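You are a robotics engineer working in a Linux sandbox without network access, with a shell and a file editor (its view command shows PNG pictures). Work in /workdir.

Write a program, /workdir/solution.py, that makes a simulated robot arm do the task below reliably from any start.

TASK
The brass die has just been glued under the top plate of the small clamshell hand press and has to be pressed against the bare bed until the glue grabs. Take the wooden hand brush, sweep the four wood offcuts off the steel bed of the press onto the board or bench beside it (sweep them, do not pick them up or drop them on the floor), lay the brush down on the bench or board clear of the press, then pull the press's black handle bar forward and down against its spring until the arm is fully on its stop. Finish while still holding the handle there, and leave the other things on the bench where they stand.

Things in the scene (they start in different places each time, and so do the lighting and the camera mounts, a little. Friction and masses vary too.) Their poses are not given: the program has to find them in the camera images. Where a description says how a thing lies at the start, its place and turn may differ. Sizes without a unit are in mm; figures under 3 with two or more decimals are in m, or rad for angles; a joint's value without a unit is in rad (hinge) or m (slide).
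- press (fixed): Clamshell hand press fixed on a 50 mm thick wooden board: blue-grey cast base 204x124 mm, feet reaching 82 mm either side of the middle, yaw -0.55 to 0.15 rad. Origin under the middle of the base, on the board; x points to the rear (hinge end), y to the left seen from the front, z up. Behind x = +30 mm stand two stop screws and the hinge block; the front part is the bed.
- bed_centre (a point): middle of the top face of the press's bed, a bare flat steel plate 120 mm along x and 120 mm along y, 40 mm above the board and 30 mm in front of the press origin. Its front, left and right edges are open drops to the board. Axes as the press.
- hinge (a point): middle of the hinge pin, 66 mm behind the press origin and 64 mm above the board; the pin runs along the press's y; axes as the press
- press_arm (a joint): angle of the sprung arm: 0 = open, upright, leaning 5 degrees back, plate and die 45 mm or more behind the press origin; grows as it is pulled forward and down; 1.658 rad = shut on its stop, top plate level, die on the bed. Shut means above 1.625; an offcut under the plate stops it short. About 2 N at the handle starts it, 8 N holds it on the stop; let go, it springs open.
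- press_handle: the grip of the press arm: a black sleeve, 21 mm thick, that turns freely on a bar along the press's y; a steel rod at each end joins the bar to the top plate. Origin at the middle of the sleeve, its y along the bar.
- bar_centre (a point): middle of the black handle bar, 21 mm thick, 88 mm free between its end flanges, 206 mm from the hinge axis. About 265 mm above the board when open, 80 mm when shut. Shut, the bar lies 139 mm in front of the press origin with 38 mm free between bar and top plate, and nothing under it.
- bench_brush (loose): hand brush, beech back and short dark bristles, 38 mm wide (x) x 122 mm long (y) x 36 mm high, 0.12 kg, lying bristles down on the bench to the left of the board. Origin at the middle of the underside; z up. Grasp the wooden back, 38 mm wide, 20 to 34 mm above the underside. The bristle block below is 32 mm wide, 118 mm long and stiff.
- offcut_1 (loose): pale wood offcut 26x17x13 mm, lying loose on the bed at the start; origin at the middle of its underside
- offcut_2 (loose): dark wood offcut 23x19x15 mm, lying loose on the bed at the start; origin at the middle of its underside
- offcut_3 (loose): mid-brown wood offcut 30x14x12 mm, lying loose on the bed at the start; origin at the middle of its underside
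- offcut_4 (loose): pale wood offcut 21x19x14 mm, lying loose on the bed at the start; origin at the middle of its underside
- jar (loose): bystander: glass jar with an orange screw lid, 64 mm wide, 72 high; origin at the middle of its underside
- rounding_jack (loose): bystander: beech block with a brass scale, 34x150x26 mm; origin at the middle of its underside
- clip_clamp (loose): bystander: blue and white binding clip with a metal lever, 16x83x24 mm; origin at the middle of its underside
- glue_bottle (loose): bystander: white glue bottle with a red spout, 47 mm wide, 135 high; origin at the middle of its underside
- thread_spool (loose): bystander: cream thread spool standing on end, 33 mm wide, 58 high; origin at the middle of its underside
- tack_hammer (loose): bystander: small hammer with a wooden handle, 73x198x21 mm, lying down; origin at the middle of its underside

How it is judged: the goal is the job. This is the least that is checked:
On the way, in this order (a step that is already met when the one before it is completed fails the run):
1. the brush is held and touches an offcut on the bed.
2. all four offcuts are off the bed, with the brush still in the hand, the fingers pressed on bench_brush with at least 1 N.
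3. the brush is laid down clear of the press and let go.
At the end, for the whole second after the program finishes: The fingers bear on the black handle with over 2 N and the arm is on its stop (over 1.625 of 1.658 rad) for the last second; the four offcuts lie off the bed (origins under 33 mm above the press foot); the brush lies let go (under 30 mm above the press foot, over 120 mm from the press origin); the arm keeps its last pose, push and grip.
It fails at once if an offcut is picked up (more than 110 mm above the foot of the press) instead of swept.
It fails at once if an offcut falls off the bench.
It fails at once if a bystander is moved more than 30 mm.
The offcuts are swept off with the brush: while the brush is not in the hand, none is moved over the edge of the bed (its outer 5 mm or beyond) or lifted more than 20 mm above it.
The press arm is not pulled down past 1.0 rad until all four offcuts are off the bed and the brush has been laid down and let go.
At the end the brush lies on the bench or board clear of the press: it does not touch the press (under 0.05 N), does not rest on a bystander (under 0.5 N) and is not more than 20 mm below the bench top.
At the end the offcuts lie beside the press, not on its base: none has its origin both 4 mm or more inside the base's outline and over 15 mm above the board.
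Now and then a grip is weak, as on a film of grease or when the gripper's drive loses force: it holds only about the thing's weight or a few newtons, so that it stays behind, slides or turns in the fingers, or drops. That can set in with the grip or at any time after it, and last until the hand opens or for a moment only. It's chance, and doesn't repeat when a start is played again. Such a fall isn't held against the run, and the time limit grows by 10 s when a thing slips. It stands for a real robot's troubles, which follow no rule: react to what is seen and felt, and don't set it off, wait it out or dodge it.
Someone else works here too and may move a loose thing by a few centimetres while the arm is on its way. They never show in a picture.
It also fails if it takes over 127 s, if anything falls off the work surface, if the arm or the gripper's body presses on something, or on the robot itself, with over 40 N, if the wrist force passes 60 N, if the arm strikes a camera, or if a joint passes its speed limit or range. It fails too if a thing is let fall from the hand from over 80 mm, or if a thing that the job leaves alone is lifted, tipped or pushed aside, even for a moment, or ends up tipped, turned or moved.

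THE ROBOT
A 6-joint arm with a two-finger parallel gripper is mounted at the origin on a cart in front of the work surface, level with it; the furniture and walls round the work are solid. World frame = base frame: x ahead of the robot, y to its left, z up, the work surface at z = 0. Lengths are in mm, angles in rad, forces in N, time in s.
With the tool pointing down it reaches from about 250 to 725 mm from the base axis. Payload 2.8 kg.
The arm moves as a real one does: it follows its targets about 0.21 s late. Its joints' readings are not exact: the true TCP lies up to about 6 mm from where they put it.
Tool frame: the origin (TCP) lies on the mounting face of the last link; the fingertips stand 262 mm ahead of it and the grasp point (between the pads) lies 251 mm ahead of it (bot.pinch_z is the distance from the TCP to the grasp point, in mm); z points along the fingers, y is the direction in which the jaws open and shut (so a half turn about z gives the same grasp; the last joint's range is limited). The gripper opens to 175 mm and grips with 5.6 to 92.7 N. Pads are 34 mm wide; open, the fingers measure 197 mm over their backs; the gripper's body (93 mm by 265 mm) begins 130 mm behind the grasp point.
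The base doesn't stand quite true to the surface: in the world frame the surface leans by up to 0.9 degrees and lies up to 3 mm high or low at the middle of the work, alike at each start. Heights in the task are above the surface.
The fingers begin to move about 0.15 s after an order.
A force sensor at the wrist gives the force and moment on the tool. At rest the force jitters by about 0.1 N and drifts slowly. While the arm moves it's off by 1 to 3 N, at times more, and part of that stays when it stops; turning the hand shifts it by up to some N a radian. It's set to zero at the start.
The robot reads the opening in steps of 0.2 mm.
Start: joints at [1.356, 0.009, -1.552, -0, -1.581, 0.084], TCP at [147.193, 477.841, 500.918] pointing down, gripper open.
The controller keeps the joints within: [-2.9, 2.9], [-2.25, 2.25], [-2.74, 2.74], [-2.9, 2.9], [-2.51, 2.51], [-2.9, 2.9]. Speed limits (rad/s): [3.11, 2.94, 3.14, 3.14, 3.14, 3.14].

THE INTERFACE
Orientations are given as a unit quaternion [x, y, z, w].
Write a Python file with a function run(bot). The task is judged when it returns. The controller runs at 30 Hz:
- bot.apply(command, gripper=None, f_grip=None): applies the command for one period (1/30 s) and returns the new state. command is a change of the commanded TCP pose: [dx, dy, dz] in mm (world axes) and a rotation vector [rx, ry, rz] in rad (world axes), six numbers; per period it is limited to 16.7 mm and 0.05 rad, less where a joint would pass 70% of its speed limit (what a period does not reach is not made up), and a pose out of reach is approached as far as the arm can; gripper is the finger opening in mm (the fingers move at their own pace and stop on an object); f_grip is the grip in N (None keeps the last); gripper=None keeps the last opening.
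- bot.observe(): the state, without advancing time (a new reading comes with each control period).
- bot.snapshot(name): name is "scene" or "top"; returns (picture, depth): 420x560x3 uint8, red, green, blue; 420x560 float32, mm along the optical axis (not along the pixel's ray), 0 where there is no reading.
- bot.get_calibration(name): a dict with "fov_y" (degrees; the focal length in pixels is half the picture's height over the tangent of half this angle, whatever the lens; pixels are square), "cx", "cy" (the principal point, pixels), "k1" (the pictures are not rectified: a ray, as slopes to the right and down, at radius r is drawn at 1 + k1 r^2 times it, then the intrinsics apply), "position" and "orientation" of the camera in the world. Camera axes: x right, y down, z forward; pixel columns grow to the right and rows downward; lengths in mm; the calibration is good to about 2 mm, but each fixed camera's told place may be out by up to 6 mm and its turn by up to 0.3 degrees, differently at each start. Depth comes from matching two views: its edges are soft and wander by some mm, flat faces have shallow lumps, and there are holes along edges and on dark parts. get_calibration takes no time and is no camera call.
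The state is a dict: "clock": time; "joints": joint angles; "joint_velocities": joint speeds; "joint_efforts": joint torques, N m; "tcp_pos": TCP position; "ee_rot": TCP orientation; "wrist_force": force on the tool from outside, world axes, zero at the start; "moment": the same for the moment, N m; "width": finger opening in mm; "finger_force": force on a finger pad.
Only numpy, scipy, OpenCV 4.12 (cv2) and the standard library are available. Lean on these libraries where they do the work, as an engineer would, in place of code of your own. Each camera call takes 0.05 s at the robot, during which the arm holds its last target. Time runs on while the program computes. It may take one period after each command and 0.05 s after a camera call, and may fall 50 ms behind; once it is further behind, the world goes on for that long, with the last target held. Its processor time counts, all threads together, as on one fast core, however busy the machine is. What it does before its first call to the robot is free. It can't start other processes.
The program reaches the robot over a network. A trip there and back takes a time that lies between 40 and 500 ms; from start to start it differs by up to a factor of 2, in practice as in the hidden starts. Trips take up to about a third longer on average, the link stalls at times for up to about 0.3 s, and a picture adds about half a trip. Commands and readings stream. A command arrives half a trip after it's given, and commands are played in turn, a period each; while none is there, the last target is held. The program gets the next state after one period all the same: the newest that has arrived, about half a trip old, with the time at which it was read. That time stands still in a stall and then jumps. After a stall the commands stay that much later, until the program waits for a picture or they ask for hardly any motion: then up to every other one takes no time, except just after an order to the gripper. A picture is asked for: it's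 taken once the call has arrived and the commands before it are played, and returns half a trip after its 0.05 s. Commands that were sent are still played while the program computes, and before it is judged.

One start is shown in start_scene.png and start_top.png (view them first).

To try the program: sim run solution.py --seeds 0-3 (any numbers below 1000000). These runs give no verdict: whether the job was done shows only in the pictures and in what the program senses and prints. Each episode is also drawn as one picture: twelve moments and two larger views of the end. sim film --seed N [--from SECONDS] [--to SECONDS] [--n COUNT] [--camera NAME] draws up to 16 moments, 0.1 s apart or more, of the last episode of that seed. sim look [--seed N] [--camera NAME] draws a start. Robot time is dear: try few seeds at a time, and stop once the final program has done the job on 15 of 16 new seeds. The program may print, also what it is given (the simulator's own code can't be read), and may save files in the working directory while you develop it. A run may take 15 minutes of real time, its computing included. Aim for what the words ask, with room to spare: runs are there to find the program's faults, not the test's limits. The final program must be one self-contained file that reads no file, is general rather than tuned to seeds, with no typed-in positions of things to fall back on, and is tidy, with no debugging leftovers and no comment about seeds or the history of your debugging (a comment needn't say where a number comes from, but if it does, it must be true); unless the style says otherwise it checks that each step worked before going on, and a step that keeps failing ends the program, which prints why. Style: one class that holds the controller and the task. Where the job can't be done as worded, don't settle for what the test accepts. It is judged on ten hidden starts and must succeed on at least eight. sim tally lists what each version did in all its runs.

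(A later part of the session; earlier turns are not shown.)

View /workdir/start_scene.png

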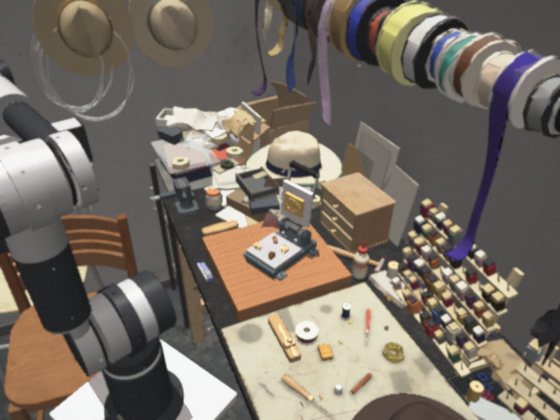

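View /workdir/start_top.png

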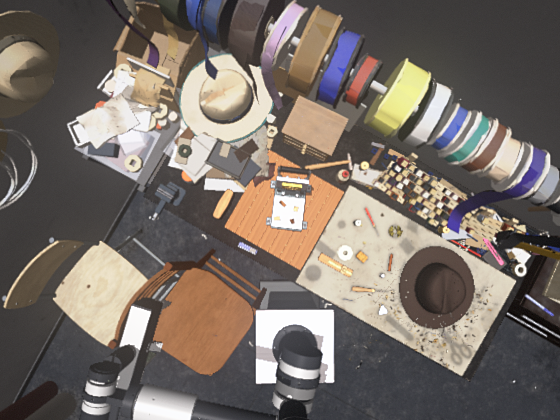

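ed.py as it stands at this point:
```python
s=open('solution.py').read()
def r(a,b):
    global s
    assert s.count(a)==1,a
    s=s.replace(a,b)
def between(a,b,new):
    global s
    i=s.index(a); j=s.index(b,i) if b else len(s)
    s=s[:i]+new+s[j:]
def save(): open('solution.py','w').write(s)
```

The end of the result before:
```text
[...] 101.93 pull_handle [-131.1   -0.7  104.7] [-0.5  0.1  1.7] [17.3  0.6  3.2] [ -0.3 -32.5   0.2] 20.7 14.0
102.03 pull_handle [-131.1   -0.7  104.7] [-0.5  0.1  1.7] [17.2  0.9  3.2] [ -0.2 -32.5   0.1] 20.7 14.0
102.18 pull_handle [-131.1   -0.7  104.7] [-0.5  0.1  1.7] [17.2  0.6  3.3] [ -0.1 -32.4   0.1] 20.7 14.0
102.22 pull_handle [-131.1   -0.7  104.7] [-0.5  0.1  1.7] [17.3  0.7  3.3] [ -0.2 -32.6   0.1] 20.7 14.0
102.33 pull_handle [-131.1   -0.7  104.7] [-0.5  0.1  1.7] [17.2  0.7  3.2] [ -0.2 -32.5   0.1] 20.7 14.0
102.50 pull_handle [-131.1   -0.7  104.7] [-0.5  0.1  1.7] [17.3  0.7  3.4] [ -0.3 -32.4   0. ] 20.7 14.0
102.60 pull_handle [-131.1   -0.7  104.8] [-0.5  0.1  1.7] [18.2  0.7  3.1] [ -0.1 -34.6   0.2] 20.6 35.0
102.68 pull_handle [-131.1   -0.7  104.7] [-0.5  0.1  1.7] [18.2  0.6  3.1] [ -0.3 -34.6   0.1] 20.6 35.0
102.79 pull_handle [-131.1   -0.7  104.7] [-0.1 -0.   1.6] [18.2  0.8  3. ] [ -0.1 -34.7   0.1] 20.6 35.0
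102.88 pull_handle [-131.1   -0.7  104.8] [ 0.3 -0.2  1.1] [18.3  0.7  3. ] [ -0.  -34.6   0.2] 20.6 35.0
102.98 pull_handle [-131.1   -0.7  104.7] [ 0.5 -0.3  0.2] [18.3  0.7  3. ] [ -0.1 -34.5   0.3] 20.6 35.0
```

```bash
cd /workdir; sim film --seed 5 --from 84.8 --to 85.6 --n 9 --camera scene
```

```text
picture: /workdir/pics/part_4_5.png
```

View /workdir/pics/part_4_5.png

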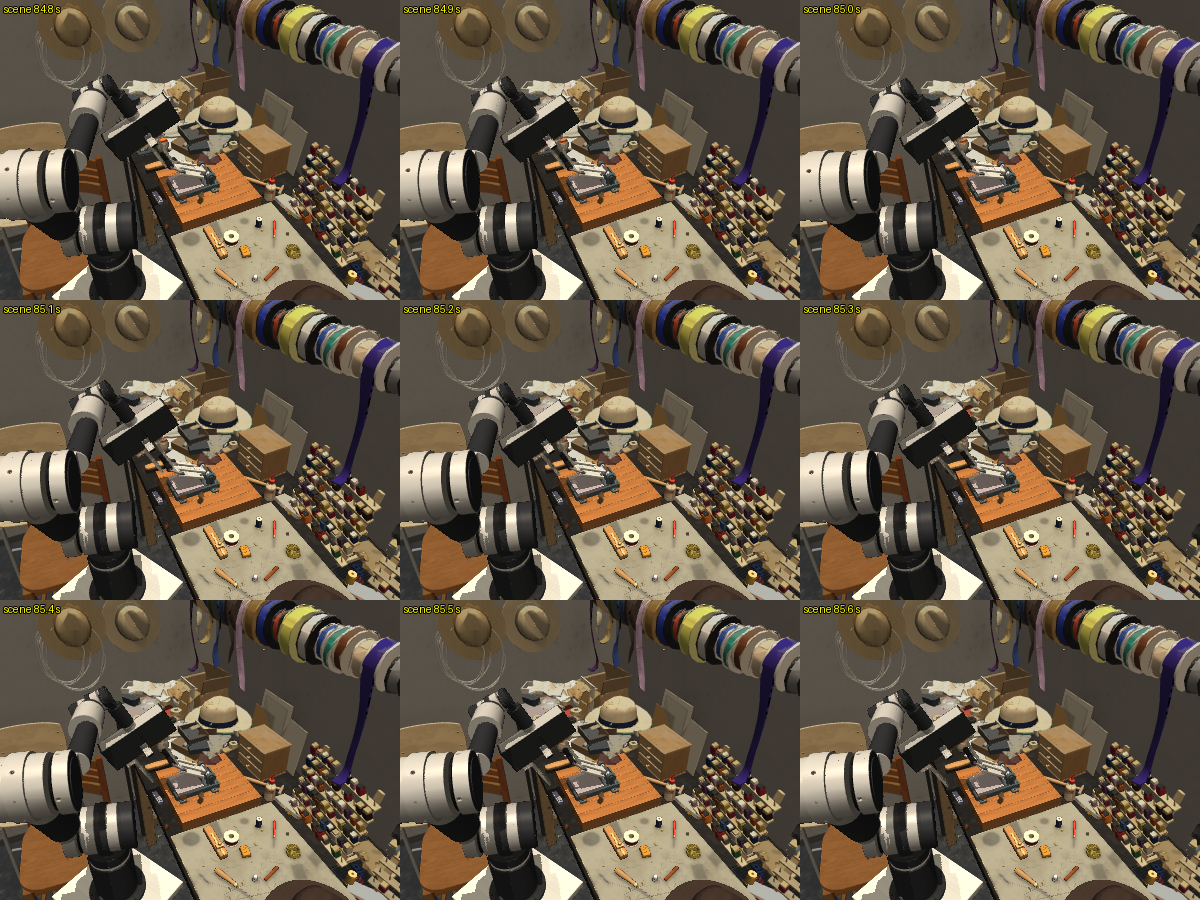

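```bash
cd /workdir; python3 - <<'E'
from ed import *
r("# it is never carried over there","# right of the board lies only other wood")
save()
E
grep -n "print(" solution.py; python3 -m pyflakes solution.py 2>/dev/null; awk 'length>120' solution.py; sim run solution.py --seeds 100-103
```

```text
617:            print("the brush seems to have moved")
636:            print("the grip on the brush is weak")
703:                print("the brush has slid in the fingers")
887:        print(f"the arm is on its stop, held with {self.handle_push():.0f} N")
916:                print(f"{step.__name__}: {reason}")
934:        print("stopped:", reason)
seed 100: ran (78.78 s, 0.57 s of it while the program computed)
  peaks (forces smoothed over 0.04 s; joint_speed as a share of its limit): {'wrist_N': 29.5, 'joint_speed': 0.4}
  printed:
    the arm is on its stop, held with 17 N
seed 101: ran (87.28 s, 0.54 s of it while the program computed)
  peaks (forces smoothed over 0.04 s; joint_speed as a share of its limit): {'wrist_N': 34.46, 'joint_speed': 0.4}
  printed:
    the grip on the brush is weak
    the arm is on its stop, held with 18 N
seed 102: ran (105.38 s, 0.6 s of it while the program computed)
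  peaks (forces smoothed over 0.04 s; joint_speed as a share of its limit): {'wrist_N': 27.68, 'joint_speed': 0.38}; upsets: ['bench_brush was moved 26 mm at 16.7 s']
  printed:
    the brush has slid in the fingers
    clear_bed: the grip on the brush gave way
    the arm is on its stop, held with 19 N
seed 103: ran (87.06 s, 0.54 s of it while the program computed)
  peaks (forces smoothed over 0.04 s; joint_speed as a share of its limit): {'wrist_N': 31.53, 'joint_speed': 0.44}; upsets: ['bench_brush was moved 18 mm at 21.1 s']
  printed:
    the brush seems to have moved
    the arm is on its stop, held with 17 N
seed 100 drawn, picture: /workdir/pics/film_39_100.png
seed 101 drawn, picture: /workdir/pics/film_39_101.png
seed 102 drawn, picture: /workdir/pics/film_39_102.png
seed 103 drawn, picture: /workdir/pics/film_39_103.png
4 run
```

View /workdir/pics/film_39_100.png

View /workdir/pics/film_39_101.png

View /workdir/pics/film_39_102.png

View /workdir/pics/film_39_103.png

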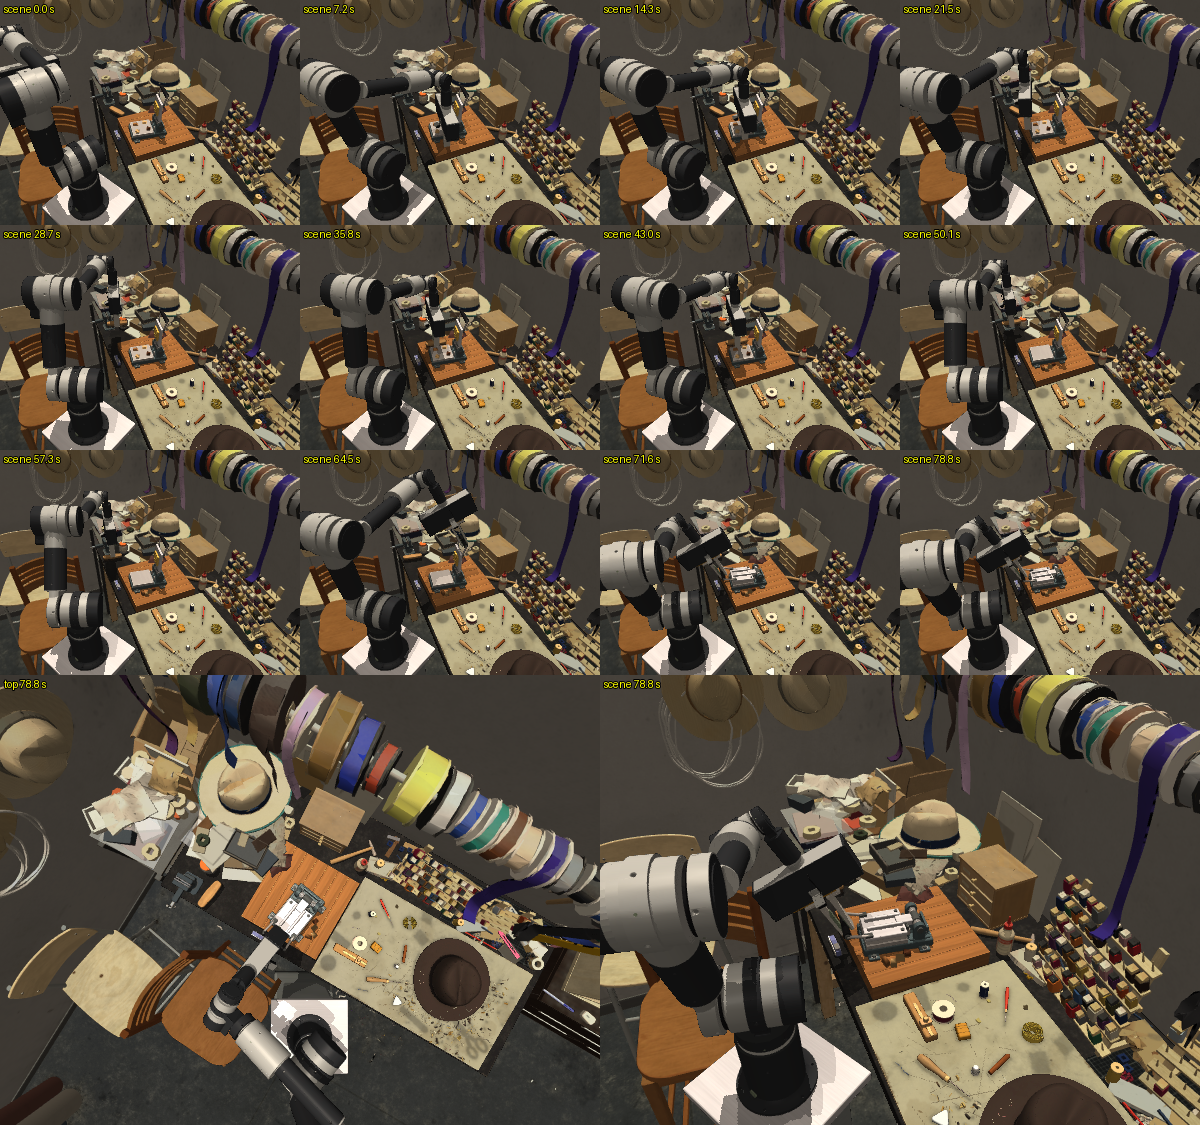

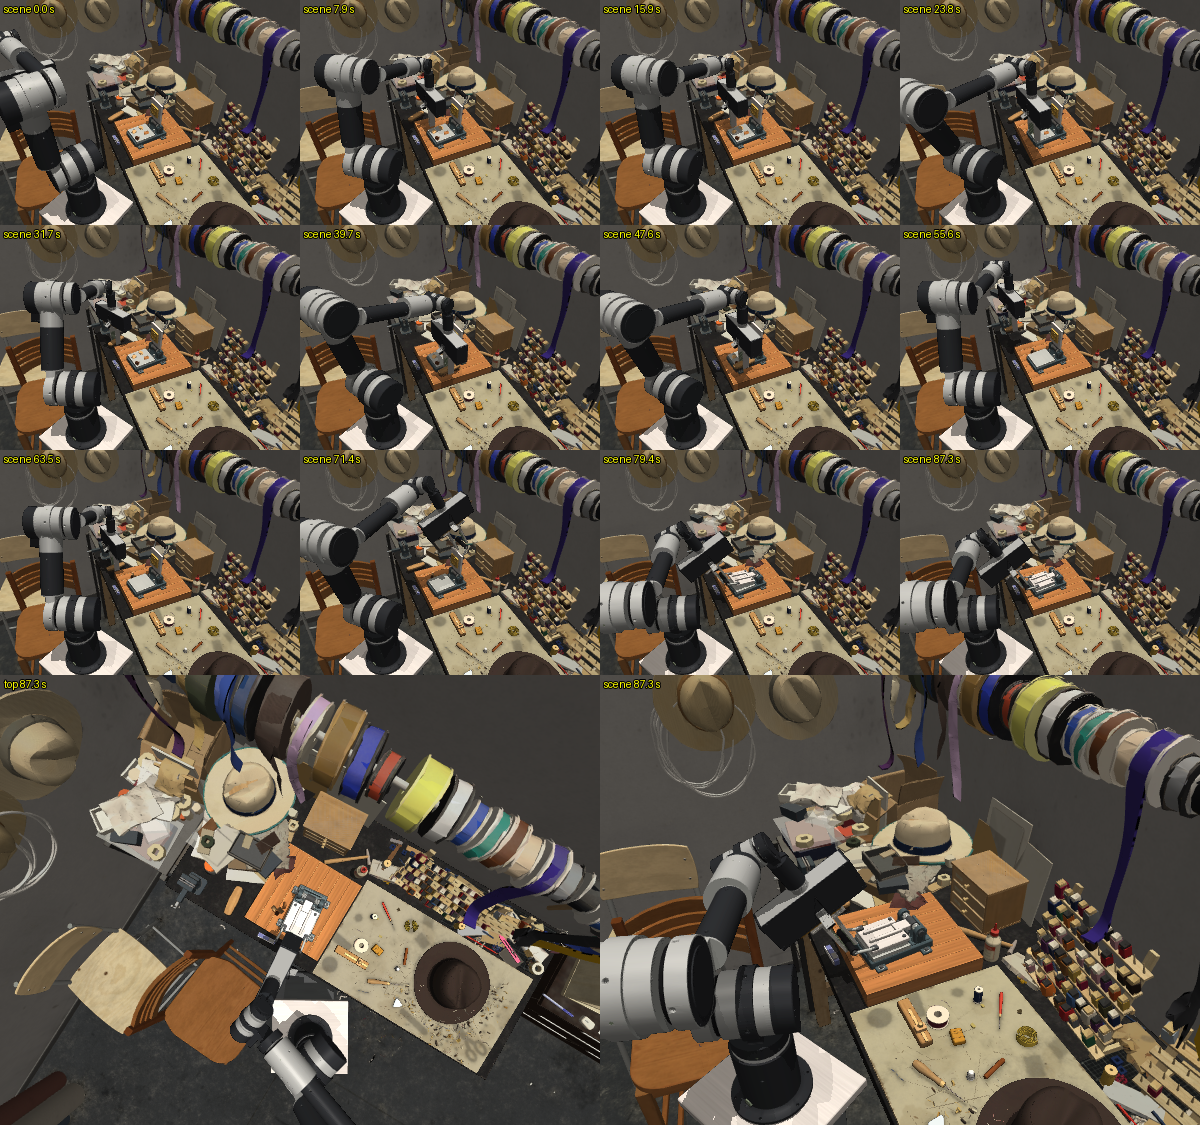

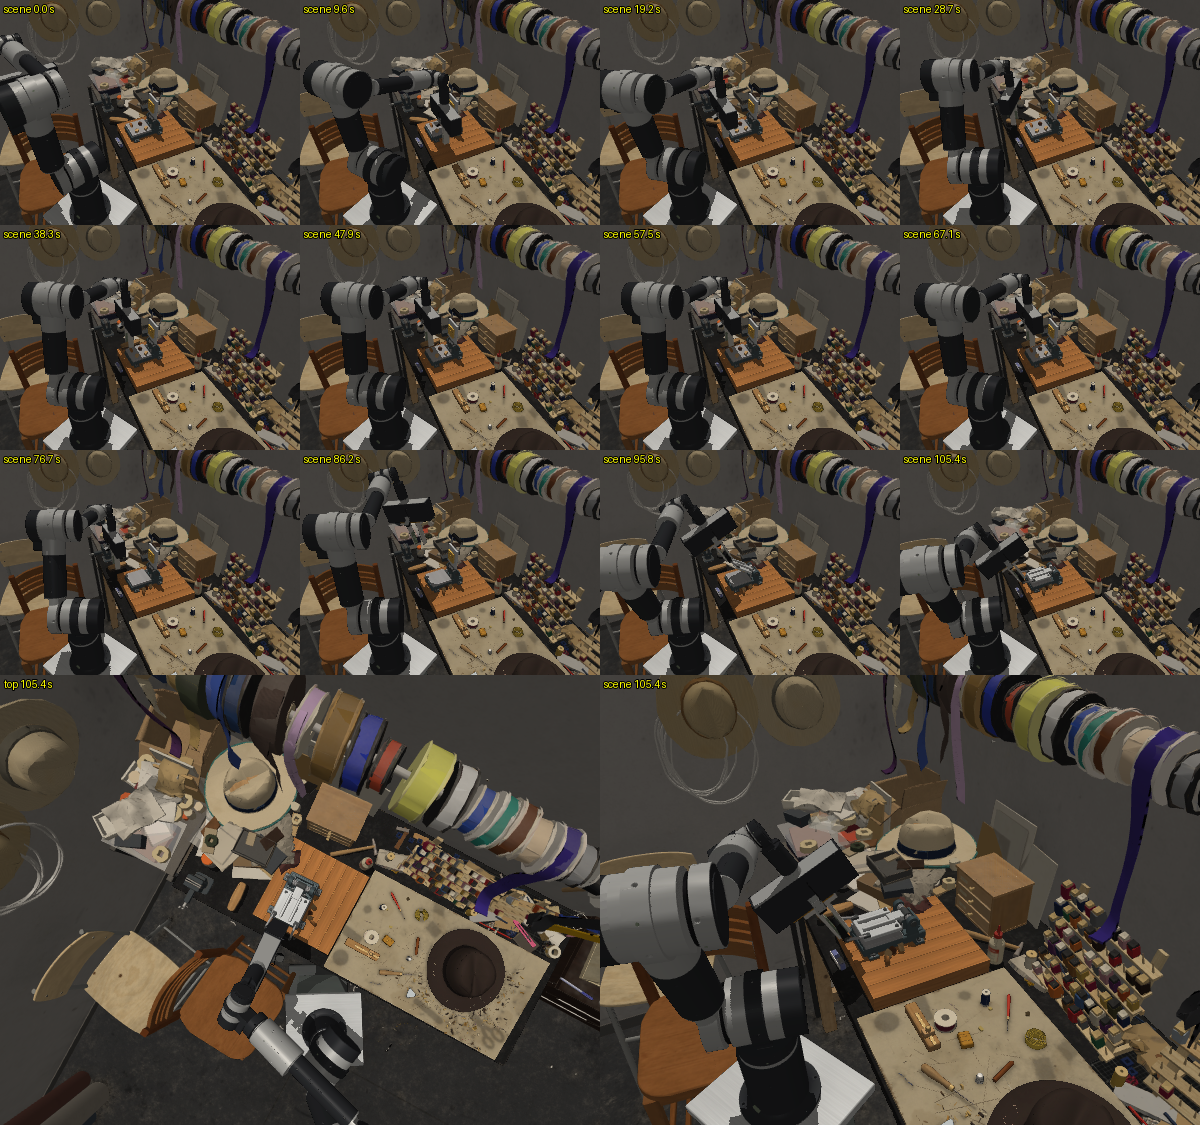

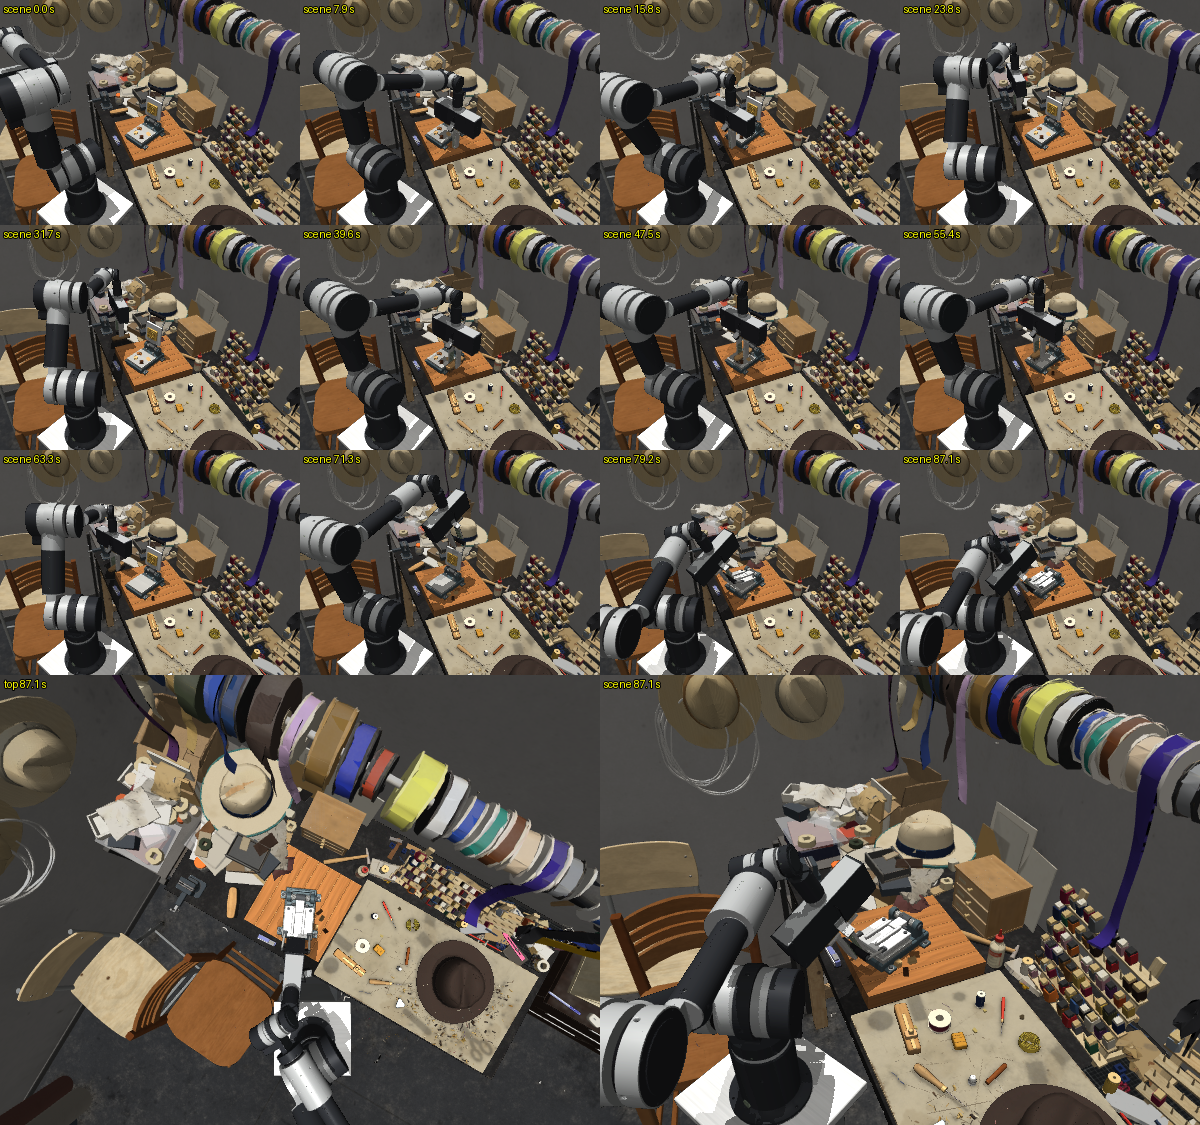

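```bash
cd /workdir; sim run solution.py --seeds 104-107
```

```text
seed 104: ran (81.98 s, 0.59 s of it while the program computed)
  peaks (forces smoothed over 0.04 s; joint_speed as a share of its limit): {'wrist_N': 29.5, 'joint_speed': 0.44}
  printed:
    the arm is on its stop, held with 18 N
seed 105: ran (92.05 s, 0.69 s of it while the program computed)
  peaks (forces smoothed over 0.04 s; joint_speed as a share of its limit): {'wrist_N': 27.49, 'joint_speed': 0.46}; upsets: ['bench_brush was moved 29 mm at 25.5 s']
  printed:
    the brush seems to have moved
    the arm is on its stop, held with 20 N
seed 106: ran (92.24 s, 0.59 s of it while the program computed)
  peaks (forces smoothed over 0.04 s; joint_speed as a share of its limit): {'wrist_N': 30.66, 'joint_speed': 0.45}
  printed:
    the arm is on its stop, held with 20 N
seed 107: ran (79.14 s, 0.64 s of it while the program computed)
  peaks (forces smoothed over 0.04 s; joint_speed as a share of its limit): {'wrist_N': 31.0, 'joint_speed': 0.42}
  printed:
    the arm is on its stop, held with 19 N
seed 104 drawn, picture: /workdir/pics/film_43_104.png
seed 105 drawn, picture: /workdir/pics/film_43_105.png
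seed 106 drawn, picture: /workdir/pics/film_43_106.png
seed 107 drawn, picture: /workdir/pics/film_43_107.png
4 run
```

```bash
cd /workdir; cat > ends.py <<'E'
import sys,cv2,numpy as np
rows=[]
for f in sys.argv[1:]:
    im=cv2.imread(f)
    a=cv2.resize(im[830:990,170:390],None,fx=2.4,fy=2.4,interpolation=cv2.INTER_CUBIC)
    b=cv2.resize(im[860:1020,800:1020],None,fx=2.4,fy=2.4,interpolation=cv2.INTER_CUBIC)
    c=cv2.resize(im[540:620,395:505],None,fx=4.8,fy=4.8,interpolation=cv2.INTER_CUBIC)
    r=np.hstack([a,b,c]); cv2.putText(r,f[-7:-4],(5,25),0,0.8,(0,255,255),2); rows.append(r)
cv2.imwrite('pics/ends.png',np.vstack(rows))
E
python3 ends.py pics/film_43_10[4-7].png
```

View /workdir/pics/ends.png

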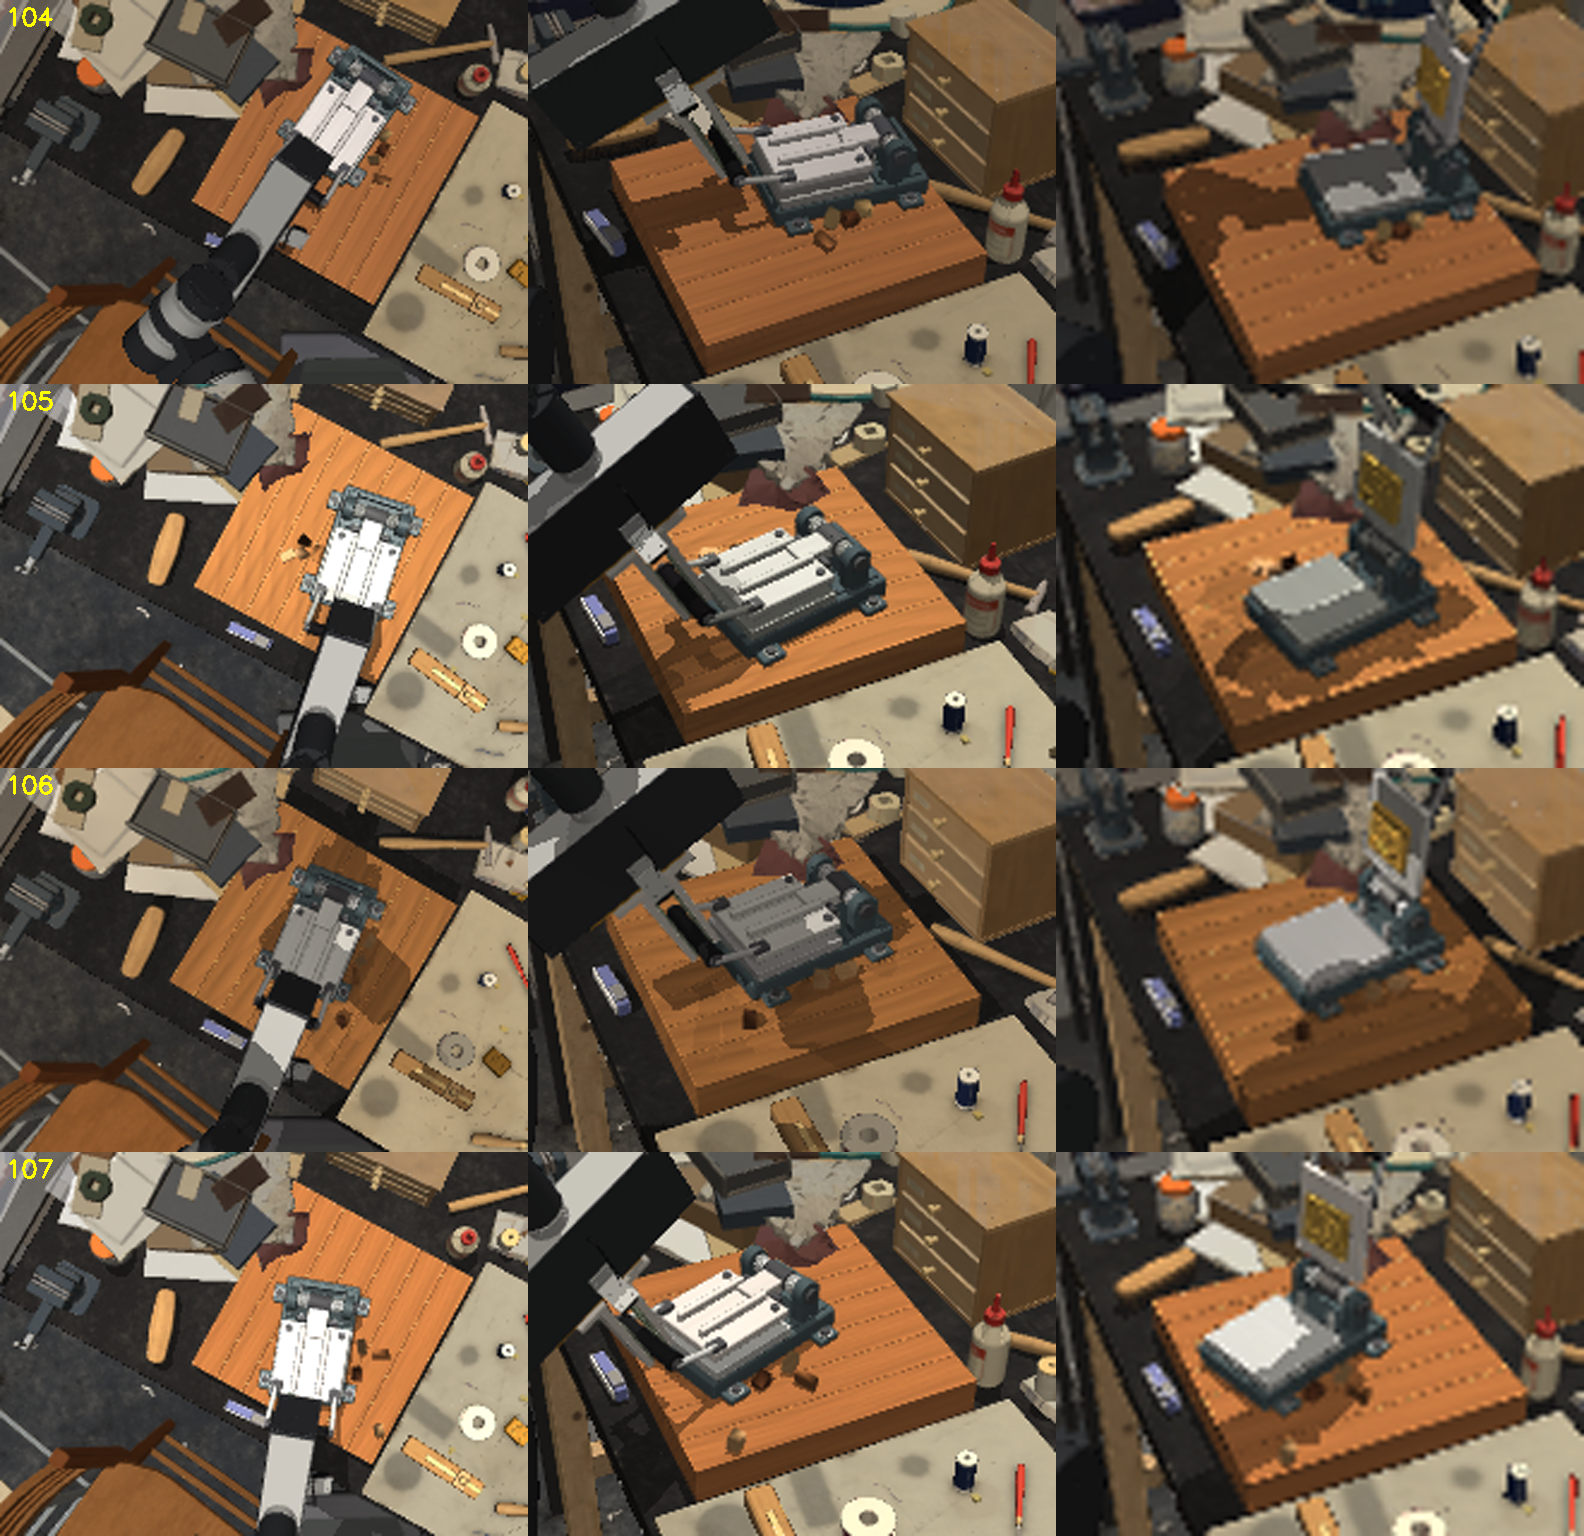

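```bash
cd /workdir; sim run solution.py --seeds 108-111; python3 ends.py $(ls -t pics/film_*_10[89].png pics/film_*_11[01].png | sort)
```

View /workdir/pics/ends.png

```text
seed 108: ran (89.81 s, 0.73 s of it while the program computed)
  peaks (forces smoothed over 0.04 s; joint_speed as a share of its limit): {'wrist_N': 28.21, 'joint_speed': 0.42}; upsets: ['bench_brush was moved 27 mm at 23.3 s']
  printed:
    the brush seems to have moved
    the arm is on its stop, held with 18 N
seed 109: ran (89.65 s, 0.59 s of it while the program computed)
  peaks (forces smoothed over 0.04 s; joint_speed as a share of its limit): {'wrist_N': 23.04, 'joint_speed': 0.48}
  printed:
    the arm is on its stop, held with 18 N
seed 110: ran (85.05 s, 0.58 s of it while the program computed)
  peaks (forces smoothed over 0.04 s; joint_speed as a share of its limit): {'wrist_N': 29.5, 'joint_speed': 0.4}
  printed:
    the arm is on its stop, held with 18 N
seed 111: ran (86.07 s, 0.57 s of it while the program computed)
  peaks (forces smoothed over 0.04 s; joint_speed as a share of its limit): {'wrist_N': 31.32, 'joint_speed': 0.43}
  printed:
    the arm is on its stop, held with 19 N
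seed 108 drawn, picture: /workdir/pics/film_47_108.png
seed 109 drawn, picture: /workdir/pics/film_47_109.png
seed 110 drawn, picture: /workdir/pics/film_47_110.png
seed 111 drawn, picture: /workdir/pics/film_47_111.png
4 run
```

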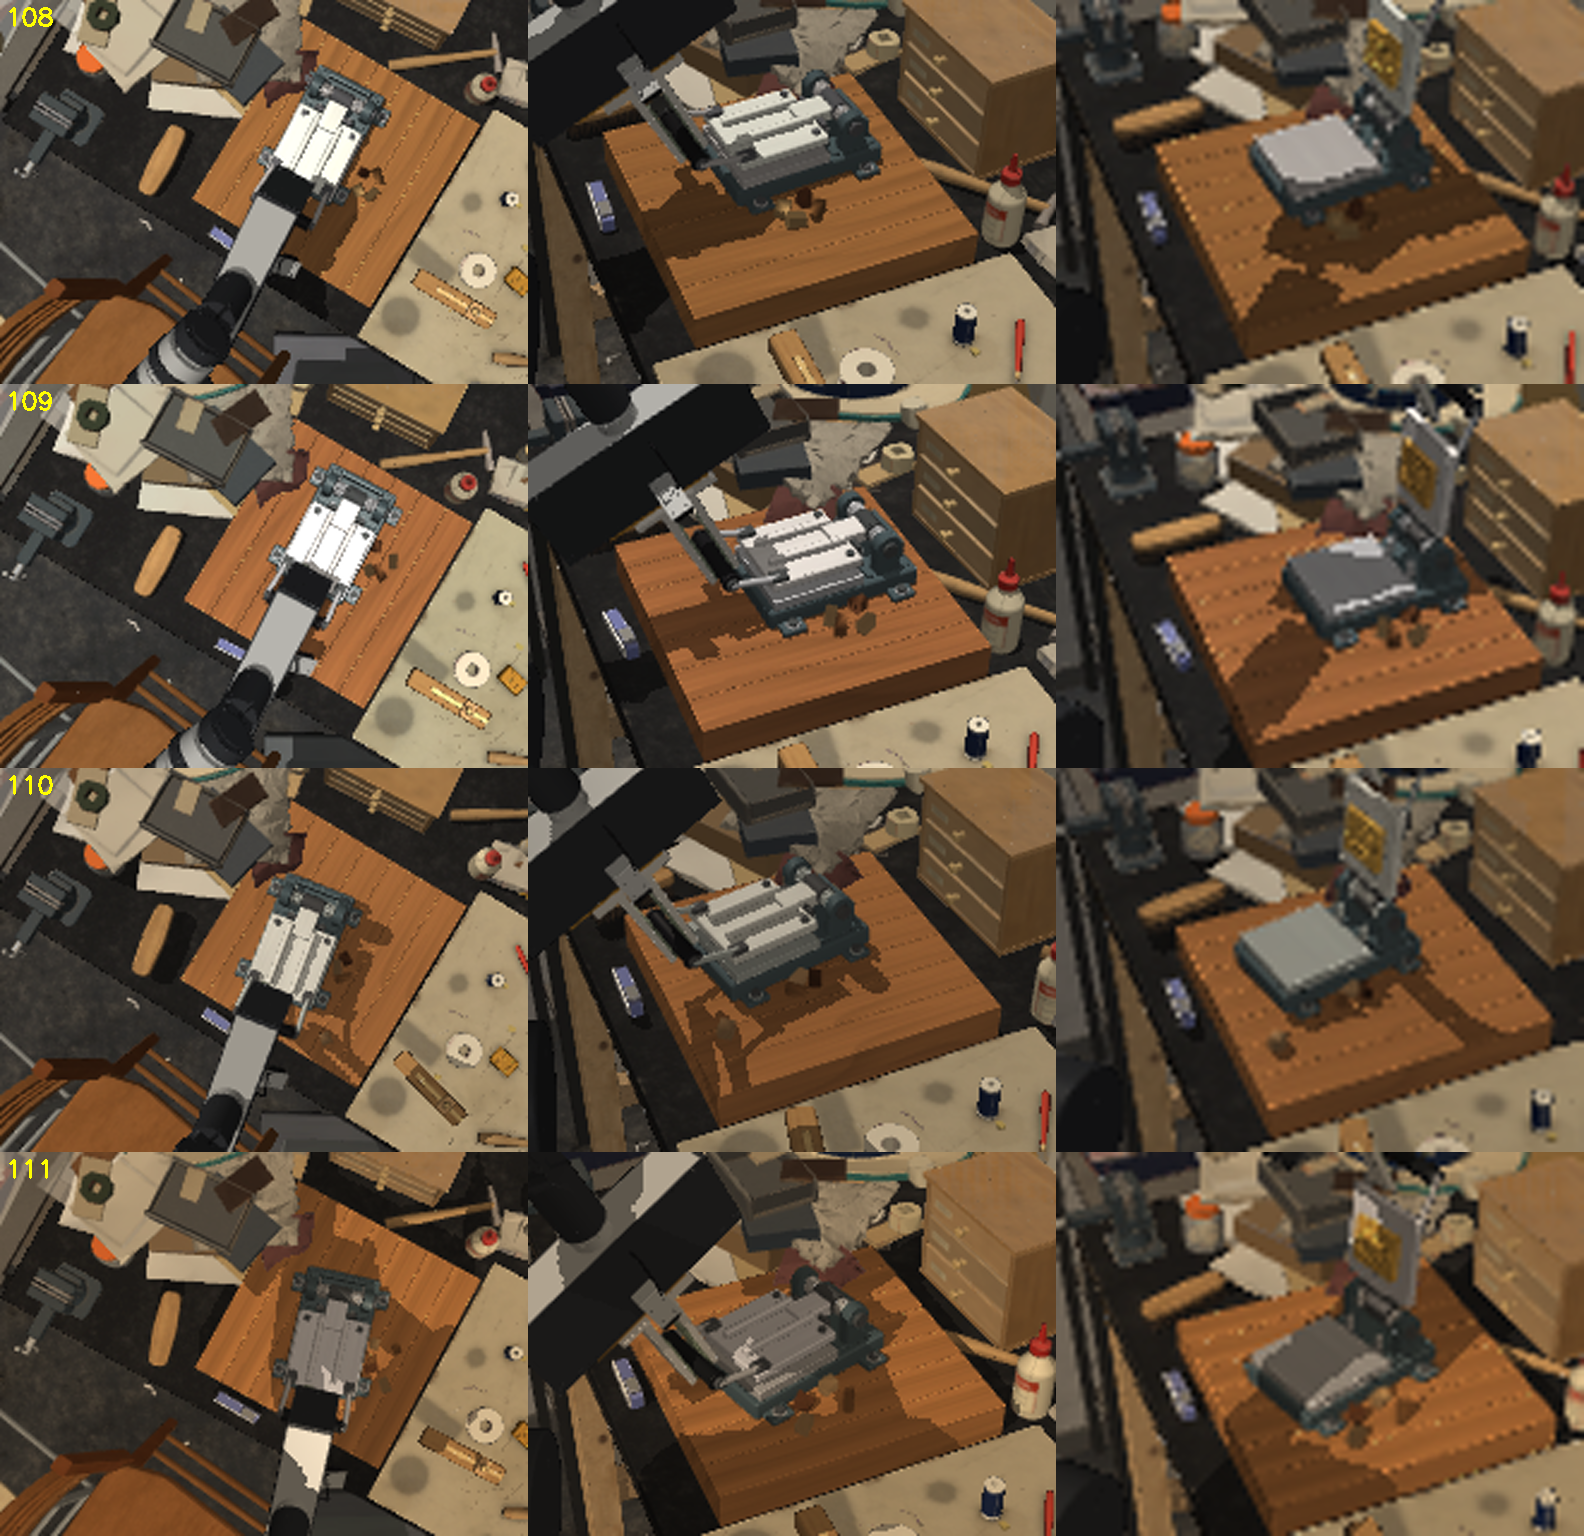

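```bash
cd /workdir; sim run solution.py --seeds 112-115; python3 ends.py $(ls pics/film_*_11[2-5].png | sort); sim tally | tail -4
```

View /workdir/pics/ends.png

```text
seed 112: ran (84.98 s, 0.69 s of it while the program computed)
  peaks (forces smoothed over 0.04 s; joint_speed as a share of its limit): {'wrist_N': 30.76, 'joint_speed': 0.43}
  printed:
    the arm is on its stop, held with 18 N
seed 113: ran (80.82 s, 0.64 s of it while the program computed)
  peaks (forces smoothed over 0.04 s; joint_speed as a share of its limit): {'wrist_N': 33.21, 'joint_speed': 0.45}
  printed:
    the arm is on its stop, held with 18 N
seed 114: ran (87.35 s, 0.68 s of it while the program computed)
  peaks (forces smoothed over 0.04 s; joint_speed as a share of its limit): {'wrist_N': 31.93, 'joint_speed': 0.47}
  printed:
    the grip on the brush is weak
    the arm is on its stop, held with 17 N
seed 115: ran (87.68 s, 0.46 s of it while the program computed)
  peaks (forces smoothed over 0.04 s; joint_speed as a share of its limit): {'wrist_N': 28.14, 'joint_speed': 0.46}
  printed:
    clear_bed: the grip on the brush gave way
    the arm is on its stop, held with 19 N
seed 112 drawn, picture: /workdir/pics/film_51_112.png
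seed 113 drawn, picture: /workdir/pics/film_51_113.png
seed 114 drawn, picture: /workdir/pics/film_51_114.png
seed 115 drawn, picture: /workdir/pics/film_51_115.png
4 run
version 10, inj.py: 2 runs, on seeds 0,5; peak wrist force 30 N, highest fall 49 mm, largest shift of a thing to be left alone 0 mm
version 11, inj.py: 2 runs, on seeds 0,5; peak wrist force 73 N, highest fall 49 mm, largest shift of a thing to be left alone 0 mm
version 12, inj.py: 2 runs, on seeds 0,5; peak wrist force 60 N, highest fall 35 mm, largest shift of a thing to be left alone 0 mm
version 13, solution.py as it stands: 16 runs, on seeds 100-115; peak wrist force 34 N, highest fall 17 mm, largest shift of a thing to be left alone 0 mm
```

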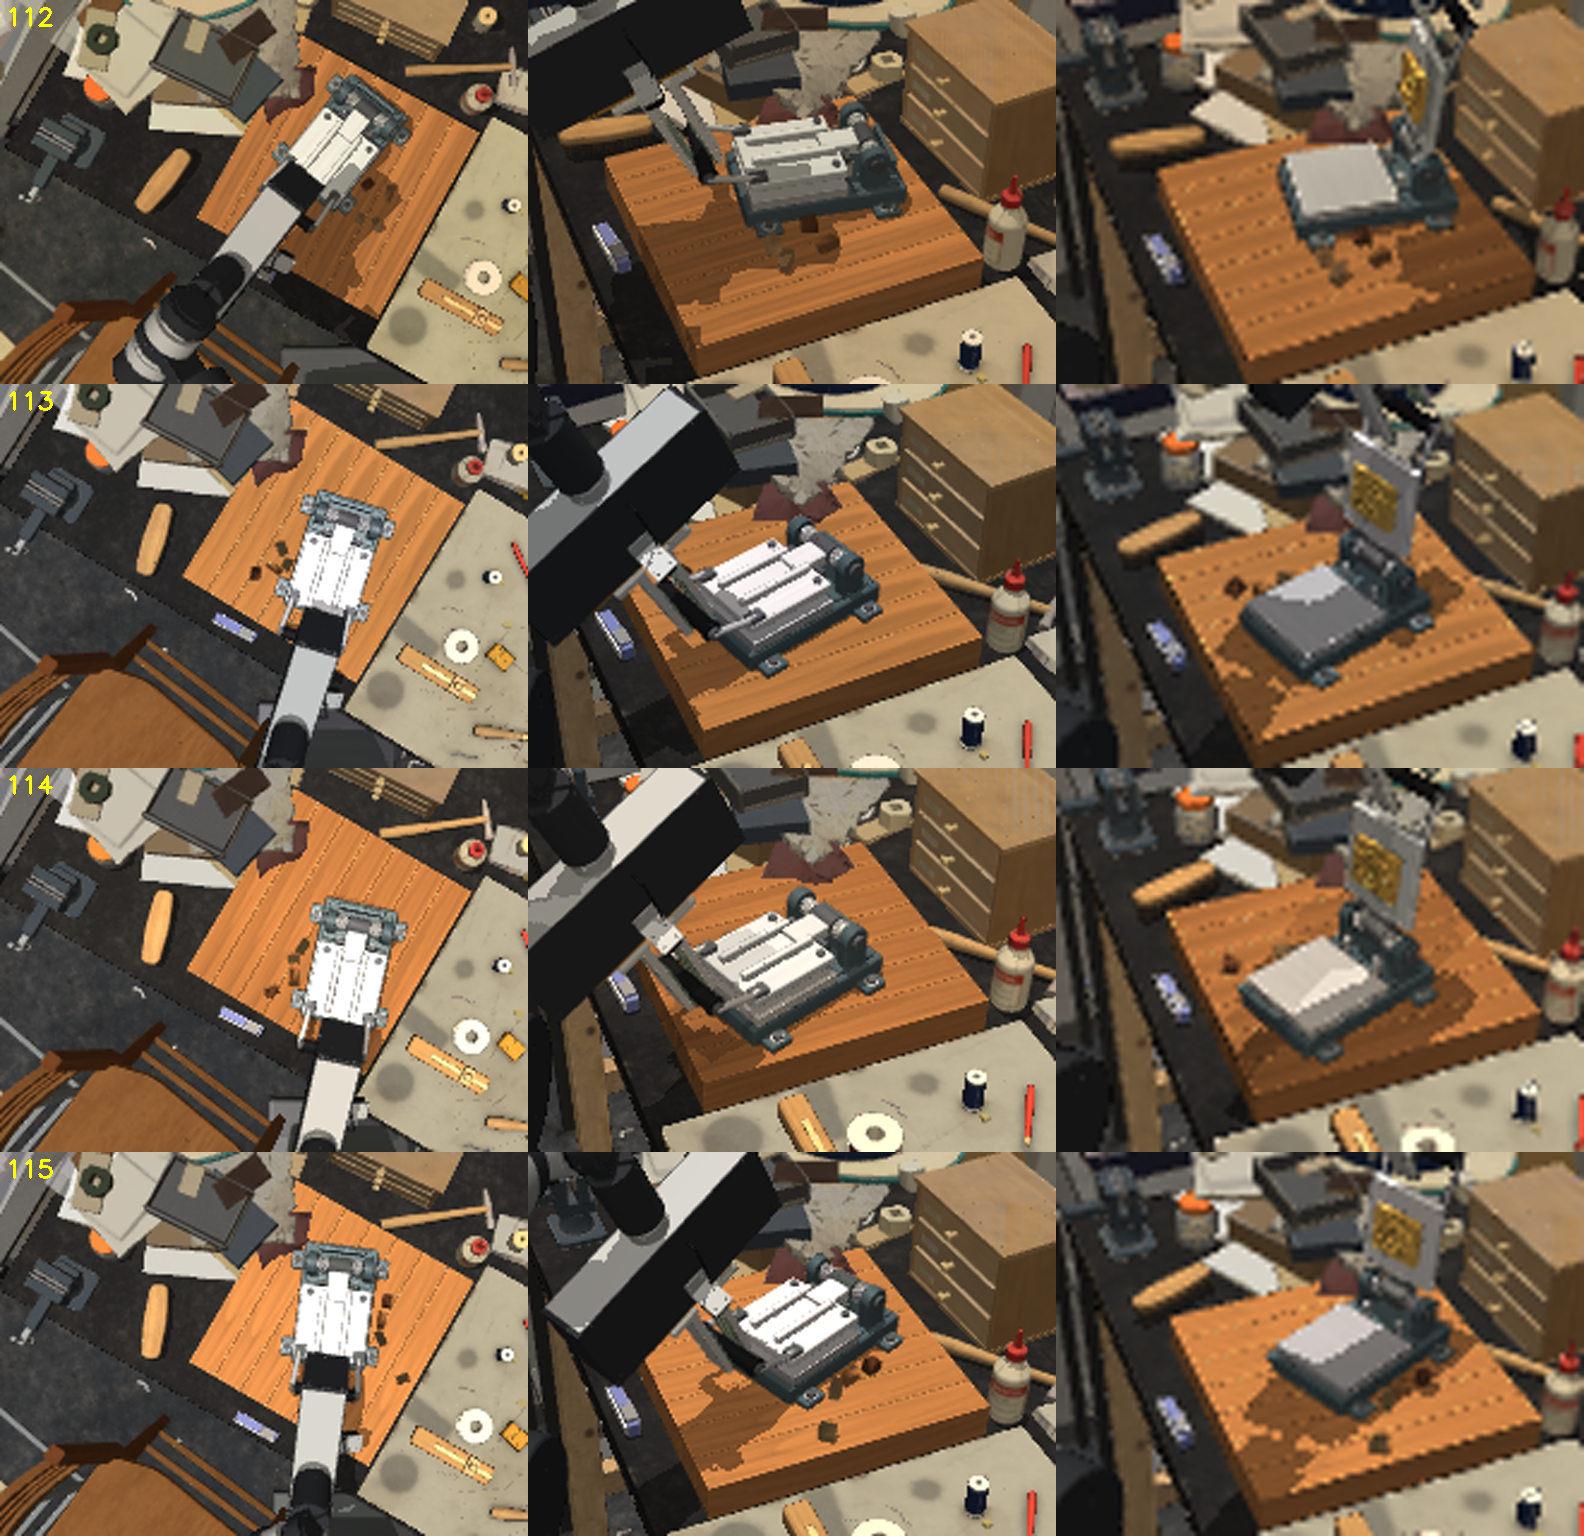

